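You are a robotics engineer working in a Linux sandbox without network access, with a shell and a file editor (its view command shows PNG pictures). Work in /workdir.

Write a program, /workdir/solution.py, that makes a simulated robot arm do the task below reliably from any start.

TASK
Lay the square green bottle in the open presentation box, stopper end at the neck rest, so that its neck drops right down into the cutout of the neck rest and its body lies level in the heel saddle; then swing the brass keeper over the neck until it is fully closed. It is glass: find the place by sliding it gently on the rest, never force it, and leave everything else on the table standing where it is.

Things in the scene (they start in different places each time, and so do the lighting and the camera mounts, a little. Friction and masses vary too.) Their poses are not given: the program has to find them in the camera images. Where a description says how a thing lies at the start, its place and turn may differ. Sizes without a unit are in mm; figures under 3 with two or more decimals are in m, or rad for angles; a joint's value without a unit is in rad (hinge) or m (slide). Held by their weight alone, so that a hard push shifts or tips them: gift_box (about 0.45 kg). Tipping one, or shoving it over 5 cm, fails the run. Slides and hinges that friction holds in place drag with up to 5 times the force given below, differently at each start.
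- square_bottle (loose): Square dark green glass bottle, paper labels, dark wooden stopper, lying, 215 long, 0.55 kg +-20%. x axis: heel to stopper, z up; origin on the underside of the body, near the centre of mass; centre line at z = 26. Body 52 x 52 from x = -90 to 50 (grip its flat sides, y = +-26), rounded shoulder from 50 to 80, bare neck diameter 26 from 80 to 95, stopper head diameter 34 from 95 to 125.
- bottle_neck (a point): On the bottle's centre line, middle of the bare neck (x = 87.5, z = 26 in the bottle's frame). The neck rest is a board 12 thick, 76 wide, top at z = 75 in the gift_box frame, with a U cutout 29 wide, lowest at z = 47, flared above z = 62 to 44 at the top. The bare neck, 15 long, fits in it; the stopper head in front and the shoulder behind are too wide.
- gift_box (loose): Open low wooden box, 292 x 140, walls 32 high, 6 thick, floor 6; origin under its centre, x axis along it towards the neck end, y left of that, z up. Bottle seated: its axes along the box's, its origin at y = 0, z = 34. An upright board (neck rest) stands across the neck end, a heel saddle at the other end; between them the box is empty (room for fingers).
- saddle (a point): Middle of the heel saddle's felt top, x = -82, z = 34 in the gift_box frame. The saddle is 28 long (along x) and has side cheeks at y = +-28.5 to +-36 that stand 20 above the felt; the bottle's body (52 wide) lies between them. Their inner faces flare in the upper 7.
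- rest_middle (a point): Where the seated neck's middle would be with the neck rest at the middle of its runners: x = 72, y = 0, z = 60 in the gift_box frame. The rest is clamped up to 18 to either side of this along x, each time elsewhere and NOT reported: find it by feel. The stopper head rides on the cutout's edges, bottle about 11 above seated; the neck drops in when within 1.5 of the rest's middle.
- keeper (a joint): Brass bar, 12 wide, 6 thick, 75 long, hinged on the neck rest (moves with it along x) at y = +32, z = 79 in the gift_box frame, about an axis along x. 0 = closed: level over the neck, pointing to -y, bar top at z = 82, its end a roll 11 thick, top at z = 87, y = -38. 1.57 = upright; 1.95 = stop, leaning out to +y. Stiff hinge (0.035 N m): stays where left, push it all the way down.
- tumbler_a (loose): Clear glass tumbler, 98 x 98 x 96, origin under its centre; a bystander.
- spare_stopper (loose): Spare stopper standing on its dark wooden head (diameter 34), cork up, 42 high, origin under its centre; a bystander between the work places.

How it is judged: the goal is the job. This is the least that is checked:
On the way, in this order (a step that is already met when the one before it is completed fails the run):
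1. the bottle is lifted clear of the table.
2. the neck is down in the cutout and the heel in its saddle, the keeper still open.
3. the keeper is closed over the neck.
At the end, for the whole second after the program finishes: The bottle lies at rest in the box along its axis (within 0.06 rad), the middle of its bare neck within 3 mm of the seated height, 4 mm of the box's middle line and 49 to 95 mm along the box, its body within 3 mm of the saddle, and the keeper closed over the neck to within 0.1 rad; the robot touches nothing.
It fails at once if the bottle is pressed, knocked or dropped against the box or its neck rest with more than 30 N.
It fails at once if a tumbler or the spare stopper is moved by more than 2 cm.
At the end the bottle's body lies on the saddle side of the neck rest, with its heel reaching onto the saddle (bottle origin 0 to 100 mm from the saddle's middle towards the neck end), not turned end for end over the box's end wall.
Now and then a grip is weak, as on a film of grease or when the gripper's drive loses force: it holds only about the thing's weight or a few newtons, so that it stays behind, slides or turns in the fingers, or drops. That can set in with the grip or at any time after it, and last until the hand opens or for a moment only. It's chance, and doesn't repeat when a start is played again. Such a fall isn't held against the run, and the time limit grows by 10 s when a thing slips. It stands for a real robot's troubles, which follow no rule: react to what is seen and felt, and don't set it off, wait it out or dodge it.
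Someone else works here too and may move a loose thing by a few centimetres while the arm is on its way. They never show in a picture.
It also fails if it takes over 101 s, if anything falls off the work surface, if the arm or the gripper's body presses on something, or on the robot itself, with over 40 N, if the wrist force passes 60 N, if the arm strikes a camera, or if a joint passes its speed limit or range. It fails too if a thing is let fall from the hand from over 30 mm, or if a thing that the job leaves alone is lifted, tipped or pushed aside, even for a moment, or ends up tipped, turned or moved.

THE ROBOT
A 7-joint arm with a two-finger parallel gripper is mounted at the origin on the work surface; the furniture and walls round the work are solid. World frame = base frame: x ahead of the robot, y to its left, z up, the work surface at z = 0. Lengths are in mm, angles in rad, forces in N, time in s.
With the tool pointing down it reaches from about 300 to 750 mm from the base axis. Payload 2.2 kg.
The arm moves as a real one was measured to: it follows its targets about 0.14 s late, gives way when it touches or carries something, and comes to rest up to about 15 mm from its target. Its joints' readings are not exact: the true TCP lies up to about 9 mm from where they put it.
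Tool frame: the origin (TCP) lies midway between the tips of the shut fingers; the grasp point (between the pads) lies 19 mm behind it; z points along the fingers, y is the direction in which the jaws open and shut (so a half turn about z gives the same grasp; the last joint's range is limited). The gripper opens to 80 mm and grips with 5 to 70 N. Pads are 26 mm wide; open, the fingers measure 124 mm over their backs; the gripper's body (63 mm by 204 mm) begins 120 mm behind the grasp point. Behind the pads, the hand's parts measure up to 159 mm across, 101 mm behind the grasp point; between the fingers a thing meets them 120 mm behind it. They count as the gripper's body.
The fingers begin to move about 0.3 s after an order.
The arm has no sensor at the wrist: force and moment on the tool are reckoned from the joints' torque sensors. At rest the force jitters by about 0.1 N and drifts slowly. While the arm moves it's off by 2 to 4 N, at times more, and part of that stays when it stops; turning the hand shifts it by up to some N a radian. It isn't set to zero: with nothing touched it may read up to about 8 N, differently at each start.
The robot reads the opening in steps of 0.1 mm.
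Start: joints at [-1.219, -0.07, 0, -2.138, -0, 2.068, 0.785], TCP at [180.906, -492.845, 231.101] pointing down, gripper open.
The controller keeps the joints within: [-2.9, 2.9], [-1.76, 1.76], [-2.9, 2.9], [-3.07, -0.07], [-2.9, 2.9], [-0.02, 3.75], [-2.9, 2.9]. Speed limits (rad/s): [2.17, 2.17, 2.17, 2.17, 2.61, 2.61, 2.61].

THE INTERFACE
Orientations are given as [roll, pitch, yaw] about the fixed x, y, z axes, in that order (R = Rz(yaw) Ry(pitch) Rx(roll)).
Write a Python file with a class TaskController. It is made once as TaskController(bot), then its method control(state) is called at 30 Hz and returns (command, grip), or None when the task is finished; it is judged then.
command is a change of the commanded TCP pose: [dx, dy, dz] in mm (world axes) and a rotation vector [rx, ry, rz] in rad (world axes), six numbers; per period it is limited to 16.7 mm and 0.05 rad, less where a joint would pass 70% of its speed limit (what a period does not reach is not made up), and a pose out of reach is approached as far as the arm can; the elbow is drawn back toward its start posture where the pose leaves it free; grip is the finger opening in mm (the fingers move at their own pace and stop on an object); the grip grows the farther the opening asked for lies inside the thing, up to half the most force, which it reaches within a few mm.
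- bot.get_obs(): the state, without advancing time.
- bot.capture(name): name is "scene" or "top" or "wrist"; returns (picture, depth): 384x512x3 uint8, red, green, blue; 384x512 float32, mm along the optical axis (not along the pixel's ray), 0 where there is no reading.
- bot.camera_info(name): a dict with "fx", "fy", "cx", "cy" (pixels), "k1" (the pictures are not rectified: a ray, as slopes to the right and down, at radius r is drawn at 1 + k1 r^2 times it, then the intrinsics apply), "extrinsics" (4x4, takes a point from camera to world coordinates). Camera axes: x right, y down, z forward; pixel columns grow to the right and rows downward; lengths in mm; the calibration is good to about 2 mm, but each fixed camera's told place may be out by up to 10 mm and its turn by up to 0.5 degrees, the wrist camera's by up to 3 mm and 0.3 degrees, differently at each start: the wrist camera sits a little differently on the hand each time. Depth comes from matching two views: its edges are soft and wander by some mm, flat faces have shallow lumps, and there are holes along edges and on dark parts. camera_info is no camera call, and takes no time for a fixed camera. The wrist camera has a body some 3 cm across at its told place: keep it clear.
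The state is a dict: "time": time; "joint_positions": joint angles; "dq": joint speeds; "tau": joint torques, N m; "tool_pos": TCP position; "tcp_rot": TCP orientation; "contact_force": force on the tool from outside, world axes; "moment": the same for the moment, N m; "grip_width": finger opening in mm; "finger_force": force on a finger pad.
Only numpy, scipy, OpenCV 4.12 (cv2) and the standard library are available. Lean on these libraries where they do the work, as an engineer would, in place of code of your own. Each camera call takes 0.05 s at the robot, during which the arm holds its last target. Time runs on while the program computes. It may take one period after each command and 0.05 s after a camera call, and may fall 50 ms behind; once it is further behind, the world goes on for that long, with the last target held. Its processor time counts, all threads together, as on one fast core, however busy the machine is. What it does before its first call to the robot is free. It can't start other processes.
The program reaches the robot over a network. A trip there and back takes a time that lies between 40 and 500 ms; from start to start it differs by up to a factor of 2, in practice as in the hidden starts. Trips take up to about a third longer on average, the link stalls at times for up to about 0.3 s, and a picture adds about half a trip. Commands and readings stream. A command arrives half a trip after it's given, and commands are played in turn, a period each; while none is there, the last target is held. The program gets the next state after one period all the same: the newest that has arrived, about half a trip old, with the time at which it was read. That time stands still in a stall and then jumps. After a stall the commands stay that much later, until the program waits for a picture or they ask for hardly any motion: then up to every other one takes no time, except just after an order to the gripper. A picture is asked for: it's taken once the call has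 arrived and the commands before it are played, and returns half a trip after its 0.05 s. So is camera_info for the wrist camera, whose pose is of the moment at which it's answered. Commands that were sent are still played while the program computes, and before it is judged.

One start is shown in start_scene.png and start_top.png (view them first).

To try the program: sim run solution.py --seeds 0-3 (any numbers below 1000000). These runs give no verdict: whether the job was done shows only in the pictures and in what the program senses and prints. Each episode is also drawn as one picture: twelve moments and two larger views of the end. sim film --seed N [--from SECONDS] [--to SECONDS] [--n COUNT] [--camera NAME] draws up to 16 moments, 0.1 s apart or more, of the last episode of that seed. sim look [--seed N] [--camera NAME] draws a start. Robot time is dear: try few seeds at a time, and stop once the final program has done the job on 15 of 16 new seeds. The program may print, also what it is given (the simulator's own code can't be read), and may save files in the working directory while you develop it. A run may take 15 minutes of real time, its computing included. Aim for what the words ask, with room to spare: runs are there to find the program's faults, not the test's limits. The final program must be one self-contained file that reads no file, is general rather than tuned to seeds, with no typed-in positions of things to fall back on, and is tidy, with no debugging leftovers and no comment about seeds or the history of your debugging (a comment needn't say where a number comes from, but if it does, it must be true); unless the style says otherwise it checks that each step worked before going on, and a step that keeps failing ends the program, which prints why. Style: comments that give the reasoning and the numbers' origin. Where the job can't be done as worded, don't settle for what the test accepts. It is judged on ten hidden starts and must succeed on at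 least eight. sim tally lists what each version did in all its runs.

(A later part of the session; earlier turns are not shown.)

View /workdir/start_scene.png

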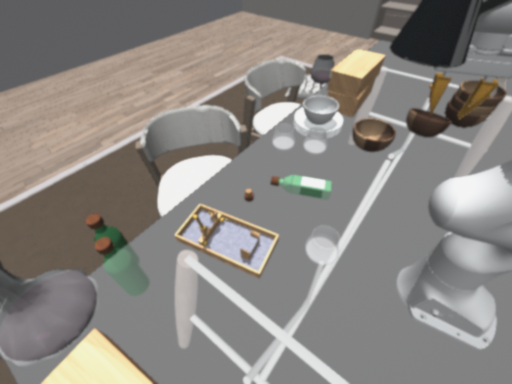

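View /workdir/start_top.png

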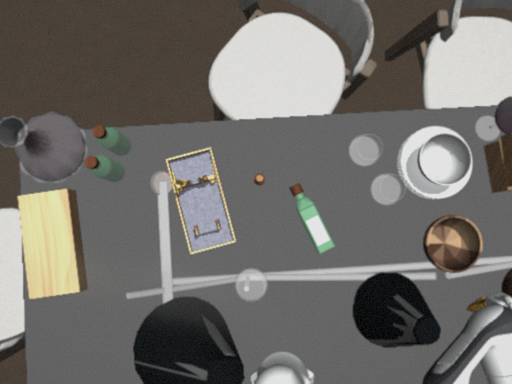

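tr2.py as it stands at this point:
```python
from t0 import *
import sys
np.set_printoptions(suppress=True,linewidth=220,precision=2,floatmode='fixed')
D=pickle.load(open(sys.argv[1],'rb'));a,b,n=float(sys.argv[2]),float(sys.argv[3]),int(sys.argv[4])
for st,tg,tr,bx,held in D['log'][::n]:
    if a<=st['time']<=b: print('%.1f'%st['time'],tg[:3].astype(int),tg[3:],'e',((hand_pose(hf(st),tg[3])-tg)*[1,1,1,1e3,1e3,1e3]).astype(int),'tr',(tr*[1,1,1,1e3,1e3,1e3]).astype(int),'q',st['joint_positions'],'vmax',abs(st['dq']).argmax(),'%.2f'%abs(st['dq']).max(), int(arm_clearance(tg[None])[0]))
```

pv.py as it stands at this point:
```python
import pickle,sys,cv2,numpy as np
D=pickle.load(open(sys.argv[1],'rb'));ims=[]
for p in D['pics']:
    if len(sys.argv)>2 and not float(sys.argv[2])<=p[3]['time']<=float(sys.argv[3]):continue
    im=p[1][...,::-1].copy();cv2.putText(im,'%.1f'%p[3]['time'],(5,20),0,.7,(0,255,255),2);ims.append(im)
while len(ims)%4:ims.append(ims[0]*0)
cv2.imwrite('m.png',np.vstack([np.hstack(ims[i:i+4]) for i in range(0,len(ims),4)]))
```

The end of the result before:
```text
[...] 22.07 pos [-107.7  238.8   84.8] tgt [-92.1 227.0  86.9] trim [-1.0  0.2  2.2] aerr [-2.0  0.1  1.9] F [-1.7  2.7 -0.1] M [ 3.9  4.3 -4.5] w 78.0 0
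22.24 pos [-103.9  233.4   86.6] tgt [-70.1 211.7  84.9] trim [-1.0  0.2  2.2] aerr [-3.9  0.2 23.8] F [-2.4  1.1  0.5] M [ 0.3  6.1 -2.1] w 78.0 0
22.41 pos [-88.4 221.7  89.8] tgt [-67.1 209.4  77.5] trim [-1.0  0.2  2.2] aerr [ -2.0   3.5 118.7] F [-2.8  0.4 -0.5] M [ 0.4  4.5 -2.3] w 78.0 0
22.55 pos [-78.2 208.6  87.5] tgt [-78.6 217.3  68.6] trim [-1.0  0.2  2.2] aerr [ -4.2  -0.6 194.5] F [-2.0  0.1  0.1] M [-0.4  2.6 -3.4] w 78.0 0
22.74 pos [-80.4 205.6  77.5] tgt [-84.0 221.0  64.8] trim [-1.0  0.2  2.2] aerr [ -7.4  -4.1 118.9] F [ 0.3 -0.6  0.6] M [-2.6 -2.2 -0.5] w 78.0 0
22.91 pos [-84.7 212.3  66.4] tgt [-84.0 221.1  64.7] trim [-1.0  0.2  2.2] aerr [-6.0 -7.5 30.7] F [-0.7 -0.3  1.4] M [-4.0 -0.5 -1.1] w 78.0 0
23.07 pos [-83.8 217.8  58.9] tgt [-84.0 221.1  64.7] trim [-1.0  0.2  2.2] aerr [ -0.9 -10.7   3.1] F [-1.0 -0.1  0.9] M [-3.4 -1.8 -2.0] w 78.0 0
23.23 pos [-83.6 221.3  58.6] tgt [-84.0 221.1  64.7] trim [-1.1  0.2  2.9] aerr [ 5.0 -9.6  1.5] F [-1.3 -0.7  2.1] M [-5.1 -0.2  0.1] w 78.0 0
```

```bash
cd /workdir; python3 tr2.py d/r2385187.pkl 6 24 6; python3 pv.py d/r2385187.pkl
```

View /workdir/m.png

```text
6.1 [520  -1 176] [0.04 0.00 0.30] e [-52  45   1  57   0 -10] tr [0 0 0 0 0 0] q [ 0.12 -0.37 -0.03 -2.70 -0.02  2.62  0.80] vmax 1 0.08 46
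6.3 [555 -34 173] [-0.01  0.00  0.30] e [-80  71   3  92   3  -9] tr [0 0 0 0 0 0] q [ 0.12 -0.35 -0.04 -2.69 -0.02  2.63  0.79] vmax 2 0.18 43
6.5 [587 -63 171] [-0.04  0.00  0.30] e [-90  79   7 102   5  -1] tr [0 0 0 0 0 0] q [ 0.10 -0.29 -0.08 -2.63 -0.02  2.64  0.76] vmax 1 0.44 42
6.7 [601 -76 170] [-0.06  0.00  0.30] e [-67  55   7  77  -6   0] tr [0 0 0 0 0 0] q [ 0.07 -0.18 -0.11 -2.52 -0.02  2.64  0.73] vmax 1 0.59 39
6.9 [601 -76 170] [-0.06  0.00  0.30] e [-33  24   2  35  -5   0] tr [0 0 0 0 0 0] q [ 0.04 -0.07 -0.13 -2.41  0.01  2.64  0.70] vmax 3 0.57 39
7.1 [601 -76 170] [-0.06  0.00  0.30] e [-5  1 -3  4 -3  1] tr [0 0 0 0 0 0] q [ 0.01  0.03 -0.14 -2.31  0.05  2.64  0.68] vmax 1 0.30 39
7.3 [601 -76 170] [-0.06  0.00  0.30] e [ 0 -3 -5 -1 -5 -9] tr [0 0 1 0 1 1] q [ 0.00  0.06 -0.14 -2.28  0.05  2.62  0.67] vmax 3 0.06 39
8.2 [594 -63 167] [-0.07  0.00  0.30] e [ 10 -11  -2  13  -2  -7] tr [0 0 1 0 1 1] q [-0.01  0.06 -0.12 -2.28  0.05  2.62  0.67] vmax 5 0.04 40
8.4 [572 -29 161] [-0.09  0.00  0.30] e [ 29 -37   2  25  -3   1] tr [0 0 1 0 1 1] q [-0.01  0.05 -0.11 -2.29  0.04  2.64  0.71] vmax 6 0.37 43
8.6 [548  10 153] [-0.11  0.00  0.29] e [ 39 -50   3  31  -4   1] tr [0 0 1 0 1 1] q [-0.01  0.02 -0.06 -2.35 -0.02  2.66  0.81] vmax 6 0.67 38
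8.8 [523  51 146] [-0.13  0.00  0.29] e [ 41 -49   4  34  -3   0] tr [0 0 1 0 1 1] q [ 0.01 -0.04 -0.00 -2.43 -0.08  2.68  0.96] vmax 6 0.75 36
9.0 [498  91 138] [-0.16  0.00  0.29] e [ 39 -48   5  36  -1   0] tr [0 0 1 0 1 1] q [ 0.04 -0.09  0.06 -2.51 -0.13  2.70  1.11] vmax 6 0.76 35
9.2 [473 132 131] [-0.18  0.00  0.28] e [ 39 -51   6  39   0  -1] tr [0 0 1 0 1 1] q [ 0.06 -0.12  0.12 -2.57 -0.17  2.70  1.25] vmax 6 0.77 35
9.4 [450 168 124] [-0.20  0.00  0.28] e [ 33 -43   5  35   1  -1] tr [0 0 1 0 1 1] q [ 0.09 -0.15  0.20 -2.61 -0.21  2.70  1.42] vmax 6 0.77 34
9.6 [440 185 121] [-0.21  0.00  0.28] e [ 18 -20   1  25   4  -4] tr [0 0 1 0 1 1] q [ 0.13 -0.17  0.27 -2.64 -0.23  2.70  1.57] vmax 6 0.66 34
9.8 [440 185 121] [-0.21  0.00  0.28] e [ 1  4 -2 13  4 -5] tr [0 0 1 0 1 1] q [ 0.16 -0.17  0.31 -2.65 -0.25  2.69  1.66] vmax 6 0.28 34
10.0 [440 185 121] [-0.21  0.00  0.28] e [-1  7 -3  8  3 -4] tr [0 0 1 0 1 1] q [ 0.17 -0.17  0.31 -2.65 -0.26  2.69  1.69] vmax 4 0.05 34
10.2 [440 185 121] [-0.21  0.00  0.28] e [ 1  0 -2 -3  3 -3] tr [0 0 1 0 0 2] q [ 0.17 -0.17  0.29 -2.65 -0.27  2.69  1.69] vmax 2 0.12 34
10.9 [440 185 120] [-0.21  0.00  0.27] e [-1  5 -1  7  3  2] tr [0 0 2 1 0 3] q [ 0.20 -0.18  0.27 -2.65 -0.27  2.69  1.69] vmax 6 0.00 34
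11.1 [446 185 112] [-0.21  0.00  0.19] e [-6  3  7  3  2 78] tr [0 0 2 1 0 3] q [ 0.20 -0.18  0.26 -2.65 -0.27  2.68  1.69] vmax 2 0.10 33
11.3 [458 185  92] [-0.21  0.00  0.02] e [-18  -4  25  -2  -7 199] tr [0 0 2 1 0 3] q [ 0.22 -0.16  0.22 -2.62 -0.21  2.63  1.62] vmax 6 0.61 36
11.5 [468 185  77] [-0.21  0.00 -0.11] e [-24  -5  32  -1  -9 202] tr [0 0 2 1 0 3] q [ 0.23 -0.08  0.18 -2.51 -0.07  2.50  1.46] vmax 6 0.82 36
11.7 [470 185  74] [-0.21  0.00 -0.14] e [-12  -5  19  -1  -7  84] tr [0 0 2 1 0 3] q [ 0.23  0.07  0.13 -2.35  0.03  2.36  1.34] vmax 3 0.78 37
11.9 [470 185  74] [-0.21  0.00 -0.14] e [ 1 -5  0 -3 -6  8] tr [0 0 2 1 0 3] q [ 0.22  0.18  0.11 -2.24  0.07  2.30  1.29] vmax 1 0.34 37
12.1 [470 185  74] [-0.21  0.00 -0.14] e [ 3 -3 -5 -1 -5 -4] tr [-1  1  2  1  0  3] q [ 0.22  0.21  0.11 -2.22  0.07  2.30  1.28] vmax 2 0.03 37
12.2 [470 185  74] [-0.21  0.00 -0.14] e [ 2  0 -4  5 -4 -2] tr [-2  1  4  0  1  5] q [ 0.23  0.21  0.11 -2.22  0.07  2.30  1.28] vmax 0 0.04 37
12.5 [470 185  74] [-0.21  0.00 -0.14] e [ 1  1  0 10 -1  3] tr [-2  1  5 -2  2  4] q [ 0.24  0.20  0.11 -2.22  0.07  2.30  1.28] vmax 1 0.05 37
13.1 [470 185  74] [-0.21  0.01 -0.14] e [  1  -3   1 -13   0   0] tr [-3  0  5 -4  2  3] q [ 0.24  0.19  0.10 -2.23  0.09  2.30  1.28] vmax 2 0.00 37
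13.3 [469 179  76] [-0.22  0.09 -0.09] e [  2   2   0  -8 -79 -50] tr [-3  0  5 -4  2  3] q [ 0.24  0.19  0.10 -2.23  0.09  2.30  1.28] vmax 5 0.04 35
13.5 [466 170  78] [-0.22  0.21 -0.02] e [   8   16   -5   -1 -140  -99] tr [-3  0  5 -4  2  3] q [ 0.24  0.16  0.09 -2.28  0.15  2.38  1.22] vmax 5 0.71 40
13.7 [466 168  79] [-0.22  0.24  0.01] e [  9  14  -4  -3 -50 -53] tr [-3  0  5 -4  2  3] q [ 0.23  0.09  0.07 -2.41  0.33  2.53  1.04] vmax 6 0.87 42
13.9 [466 168  79] [-0.22  0.24  0.01] e [ 0  0 -1 -5  0 -8] tr [-3  0  5 -4  2  3] q [ 0.22  0.02  0.06 -2.51  0.43  2.61  0.93] vmax 3 0.25 42
14.1 [466 168  79] [-0.22  0.24  0.01] e [-2 -1  1 -5  1  1] tr [-3  0  5 -3  2  3] q [ 0.22  0.00  0.06 -2.53  0.43  2.62  0.93] vmax 1 0.02 42
14.3 [466 168  79] [-0.22  0.24  0.01] e [-3  0  2  0  1  1] tr [-2  1  5 -3  2  3] q [ 0.22  0.00  0.06 -2.53  0.43  2.62  0.93] vmax 5 0.06 42
14.5 [466 168  79] [-0.22  0.24  0.01] e [-1  0  3 -1  2 -1] tr [-1  0  3 -3  1  3] q [ 0.22  0.00  0.06 -2.52  0.43  2.61  0.93] vmax 2 0.03 42
14.6 [466 168  79] [-0.22  0.24  0.01] e [-1  0  3 -2  2 -1] tr [ 0  0  2 -2  0  4] q [ 0.22  0.01  0.06 -2.52  0.43  2.61  0.93] vmax 2 0.02 42
14.9 [466 168  79] [-0.22  0.24  0.01] e [-1  0  1 -4  0 -5] tr [0 0 2 0 0 5] q [ 0.22  0.01  0.05 -2.52  0.43  2.61  0.93] vmax 1 0.01 42
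15.6 [466 170  75] [-0.23  0.24  0.01] e [-1  0  3  5  0 -3] tr [0 0 2 0 0 5] q [ 0.23  0.02  0.05 -2.52  0.43  2.62  0.93] vmax 2 0.01 41
15.8 [466 175  64] [-0.23  0.24  0.01] e [ 0 -6 13  5  2 -2] tr [0 0 2 0 0 5] q [ 0.23  0.02  0.05 -2.52  0.43  2.62  0.93] vmax 5 0.09 38
16.0 [467 178  51] [-0.23  0.24  0.01] e [ 0 -6 21  5  0  3] tr [0 0 2 0 0 5] q [ 0.24  0.04  0.05 -2.52  0.43  2.65  0.94] vmax 5 0.17 35
16.2 [467 182  37] [-0.23  0.24  0.01] e [-2 -4 19  1 -2  1] tr [0 0 2 0 0 5] q [ 0.25  0.08  0.06 -2.52  0.45  2.68  0.93] vmax 1 0.20 34
16.4 [468 184  25] [-0.23  0.24  0.01] e [-3 -5 16  0 -4  0] tr [0 0 2 0 0 5] q [ 0.25  0.12  0.07 -2.52  0.47  2.72  0.92] vmax 1 0.20 35
16.6 [469 185  20] [-0.23  0.24  0.01] e [-2 -3  8  0 -4  0] tr [0 0 2 0 0 5] q [ 0.25  0.15  0.08 -2.51  0.50  2.75  0.90] vmax 1 0.18 36
16.8 [469 185  20] [-0.23  0.24  0.01] e [-2 -2  0 -2 -4 -4] tr [0 0 2 0 0 5] q [ 0.25  0.18  0.08 -2.50  0.51  2.76  0.88] vmax 1 0.10 36
17.0 [469 185  20] [-0.23  0.24  0.01] e [ 0 -2 -2 -2 -4 -4] tr [0 0 2 0 0 5] q [ 0.25  0.19  0.08 -2.49  0.51  2.77  0.88] vmax 5 0.02 36
17.2 [469 185  20] [-0.23  0.24  0.01] e [ 0  0 -1  2 -3  3] tr [0 1 2 0 1 6] q [ 0.25  0.19  0.09 -2.49  0.51  2.78  0.88] vmax 5 0.04 36
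17.4 [469 185  20] [-0.23  0.24  0.01] e [ 1  0 -1  3 -2  5] tr [ 0  1  3 -1  1  4] q [ 0.25  0.19  0.09 -2.49  0.51  2.78  0.88] vmax 4 0.01 36
17.6 [469 185  20] [-0.23  0.24  0.01] e [ 1  0 -1  1 -1  5] tr [ 0  1  3 -1  1  4] q [ 0.25  0.19  0.09 -2.49  0.52  2.78  0.88] vmax 0 0.01 36
17.8 [469 185  20] [-0.23  0.24  0.01] e [ 1  0 -1  0 -1  5] tr [ 0  1  3 -1  1  4] q [ 0.25  0.19  0.09 -2.49  0.52  2.78  0.88] vmax 0 0.01 36
18.0 [469 185  20] [-0.23  0.24  0.01] e [ 1  0 -1 -1 -1  5] tr [ 0  1  3 -1  1  4] q [ 0.25  0.19  0.09 -2.49  0.52  2.78  0.88] vmax 6 0.00 36
18.2 [469 185  20] [-0.23  0.24  0.01] e [ 1  0 -1 -1 -1  4] tr [ 0  1  3 -1  1  4] q [ 0.25  0.19  0.09 -2.49  0.52  2.78  0.88] vmax 6 0.00 36
18.4 [470 185  19] [-0.24  0.24  0.01] e [0 0 0 0 0 0] tr [ 0  1  3 -1  1  4] q [ 0.25  0.19  0.09 -2.49  0.52  2.78  0.88] vmax 1 0.00 36
18.6 [470 185  19] [-0.24  0.24  0.01] e [0 0 0 0 0 0] tr [ 0  1  3 -1  1  4] q [ 0.25  0.19  0.09 -2.49  0.52  2.78  0.88] vmax 1 0.00 36
18.8 [470 185  19] [-0.24  0.24  0.01] e [0 0 0 0 0 0] tr [ 0  1  3 -1  1  4] q [ 0.25  0.19  0.09 -2.49  0.52  2.78  0.88] vmax 5 0.00 36
19.0 [470 185  19] [-0.24  0.24  0.01] e [0 0 0 0 0 0] tr [ 0  1  3 -1  1  4] q [ 0.25  0.19  0.09 -2.49  0.52  2.78  0.88] vmax 0 0.00 36
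19.2 [470 185  19] [-0.24  0.24  0.01] e [0 0 0 0 0 0] tr [ 0  1  3 -1  1  4] q [ 0.25  0.19  0.09 -2.49  0.52  2.78  0.88] vmax 5 0.00 36
19.4 [469 183  29] [-0.24  0.24  0.01] e [ 0  2 -9  0  0  0] tr [ 0  1  3 -1  1  4] q [ 0.25  0.19  0.09 -2.49  0.52  2.78  0.88] vmax 4 0.01 35
19.6 [468 178  50] [-0.24  0.24  0.01] e [  3   7 -28   1  -2   4] tr [ 0  1  3 -1  1  4] q [ 0.25  0.18  0.09 -2.49  0.50  2.78  0.90] vmax 4 0.12 35
19.8 [467 173  70] [-0.24  0.24  0.01] e [  5  10 -33   1  -1   1] tr [ 0  1  3 -1  1  4] q [ 0.25  0.15  0.08 -2.49  0.48  2.74  0.92] vmax 5 0.31 40
20.0 [466 171  77] [-0.24  0.24  0.01] e [  7   7 -16   0   2   2] tr [ 0  1  3 -1  1  4] q [ 0.25  0.08  0.06 -2.50  0.44  2.68  0.94] vmax 1 0.32 42
20.1 [466 171  83] [-0.24  0.24  0.01] e [  6   5 -10   0   4   4] tr [ 0  1  3 -1  1  4] q [ 0.25  0.05  0.05 -2.50  0.43  2.65  0.95] vmax 1 0.24 43
20.4 [466 171 117] [-0.24  0.24  0.01] e [  3   2 -37   0   5   6] tr [ 0  1  3 -1  1  4] q [ 0.25  0.02  0.05 -2.52  0.42  2.64  0.96] vmax 3 0.02 31
20.6 [466 171 147] [-0.24  0.24  0.01] e [  1   1 -66   0   0   3] tr [ 0  1  3 -1  1  4] q [ 0.25  0.02  0.05 -2.52  0.41  2.63  0.97] vmax 5 0.16 21
20.8 [466 171 150] [-0.24  0.24  0.01] e [  0   2 -43   0  -4 -10] tr [ 0  1  3 -1  1  4] q [ 0.25 -0.03  0.04 -2.50  0.37  2.55  1.01] vmax 5 0.60 21
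21.0 [466 171 150] [-0.24  0.24  0.01] e [ 5  5 -4  1  6 -5] tr [ 0  1  3 -1  1  4] q [ 0.25 -0.10  0.03 -2.46  0.34  2.46  1.04] vmax 1 0.27 21
21.2 [466 171 150] [-0.24  0.24  0.01] e [5 4 5 1 8 0] tr [-1  0  2 -1  0  4] q [ 0.25 -0.13  0.03 -2.46  0.33  2.44  1.05] vmax 6 0.02 21
22.0 [478 162 150] [-0.24  0.24  0.01] e [-11   9  -2  -1   0   1] tr [-1  0  2 -1  0  4] q [ 0.25 -0.13  0.03 -2.48  0.33  2.46  1.05] vmax 2 0.01 20
22.2 [503 142 148] [-0.24  0.24 -0.01] e [-32  23   1  -3   0  23] tr [-1  0  2 -1  0  4] q [ 0.25 -0.12  0.01 -2.47  0.32  2.45  1.04] vmax 3 0.17 21
22.4 [504 141 138] [-0.24  0.24 -0.14] e [-15   8  14  -1   2 139] tr [-1  0  2 -1  0  4] q [ 0.24 -0.08 -0.03 -2.41  0.32  2.40  1.00] vmax 3 0.47 27
22.6 [492 151 129] [-0.23  0.24 -0.27] e [  3 -15  17  -6  -2 166] tr [-1  0  2 -1  0  4] q [ 0.21  0.01 -0.06 -2.29  0.33  2.27  0.95] vmax 5 0.83 35
22.8 [490 152 127] [-0.23  0.24 -0.29] e [  0 -11   6  -7  -5  59] tr [-1  0  2 -1  0  4] q [ 0.19  0.11 -0.06 -2.18  0.36  2.12  0.92] vmax 5 0.51 36
23.0 [490 152 127] [-0.23  0.24 -0.29] e [  0  -4  -4  -2 -10   5] tr [-1  0  2 -1  0  4] q [ 0.19  0.18 -0.06 -2.12  0.36  2.07  0.91] vmax 1 0.17 36
23.2 [490 152 127] [-0.23  0.24 -0.29] e [ 0  0 -6  5 -9  1] tr [-1  0  2 -2  1  4] q [ 0.19  0.19 -0.05 -2.11  0.36  2.07  0.91] vmax 2 0.03 36
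```

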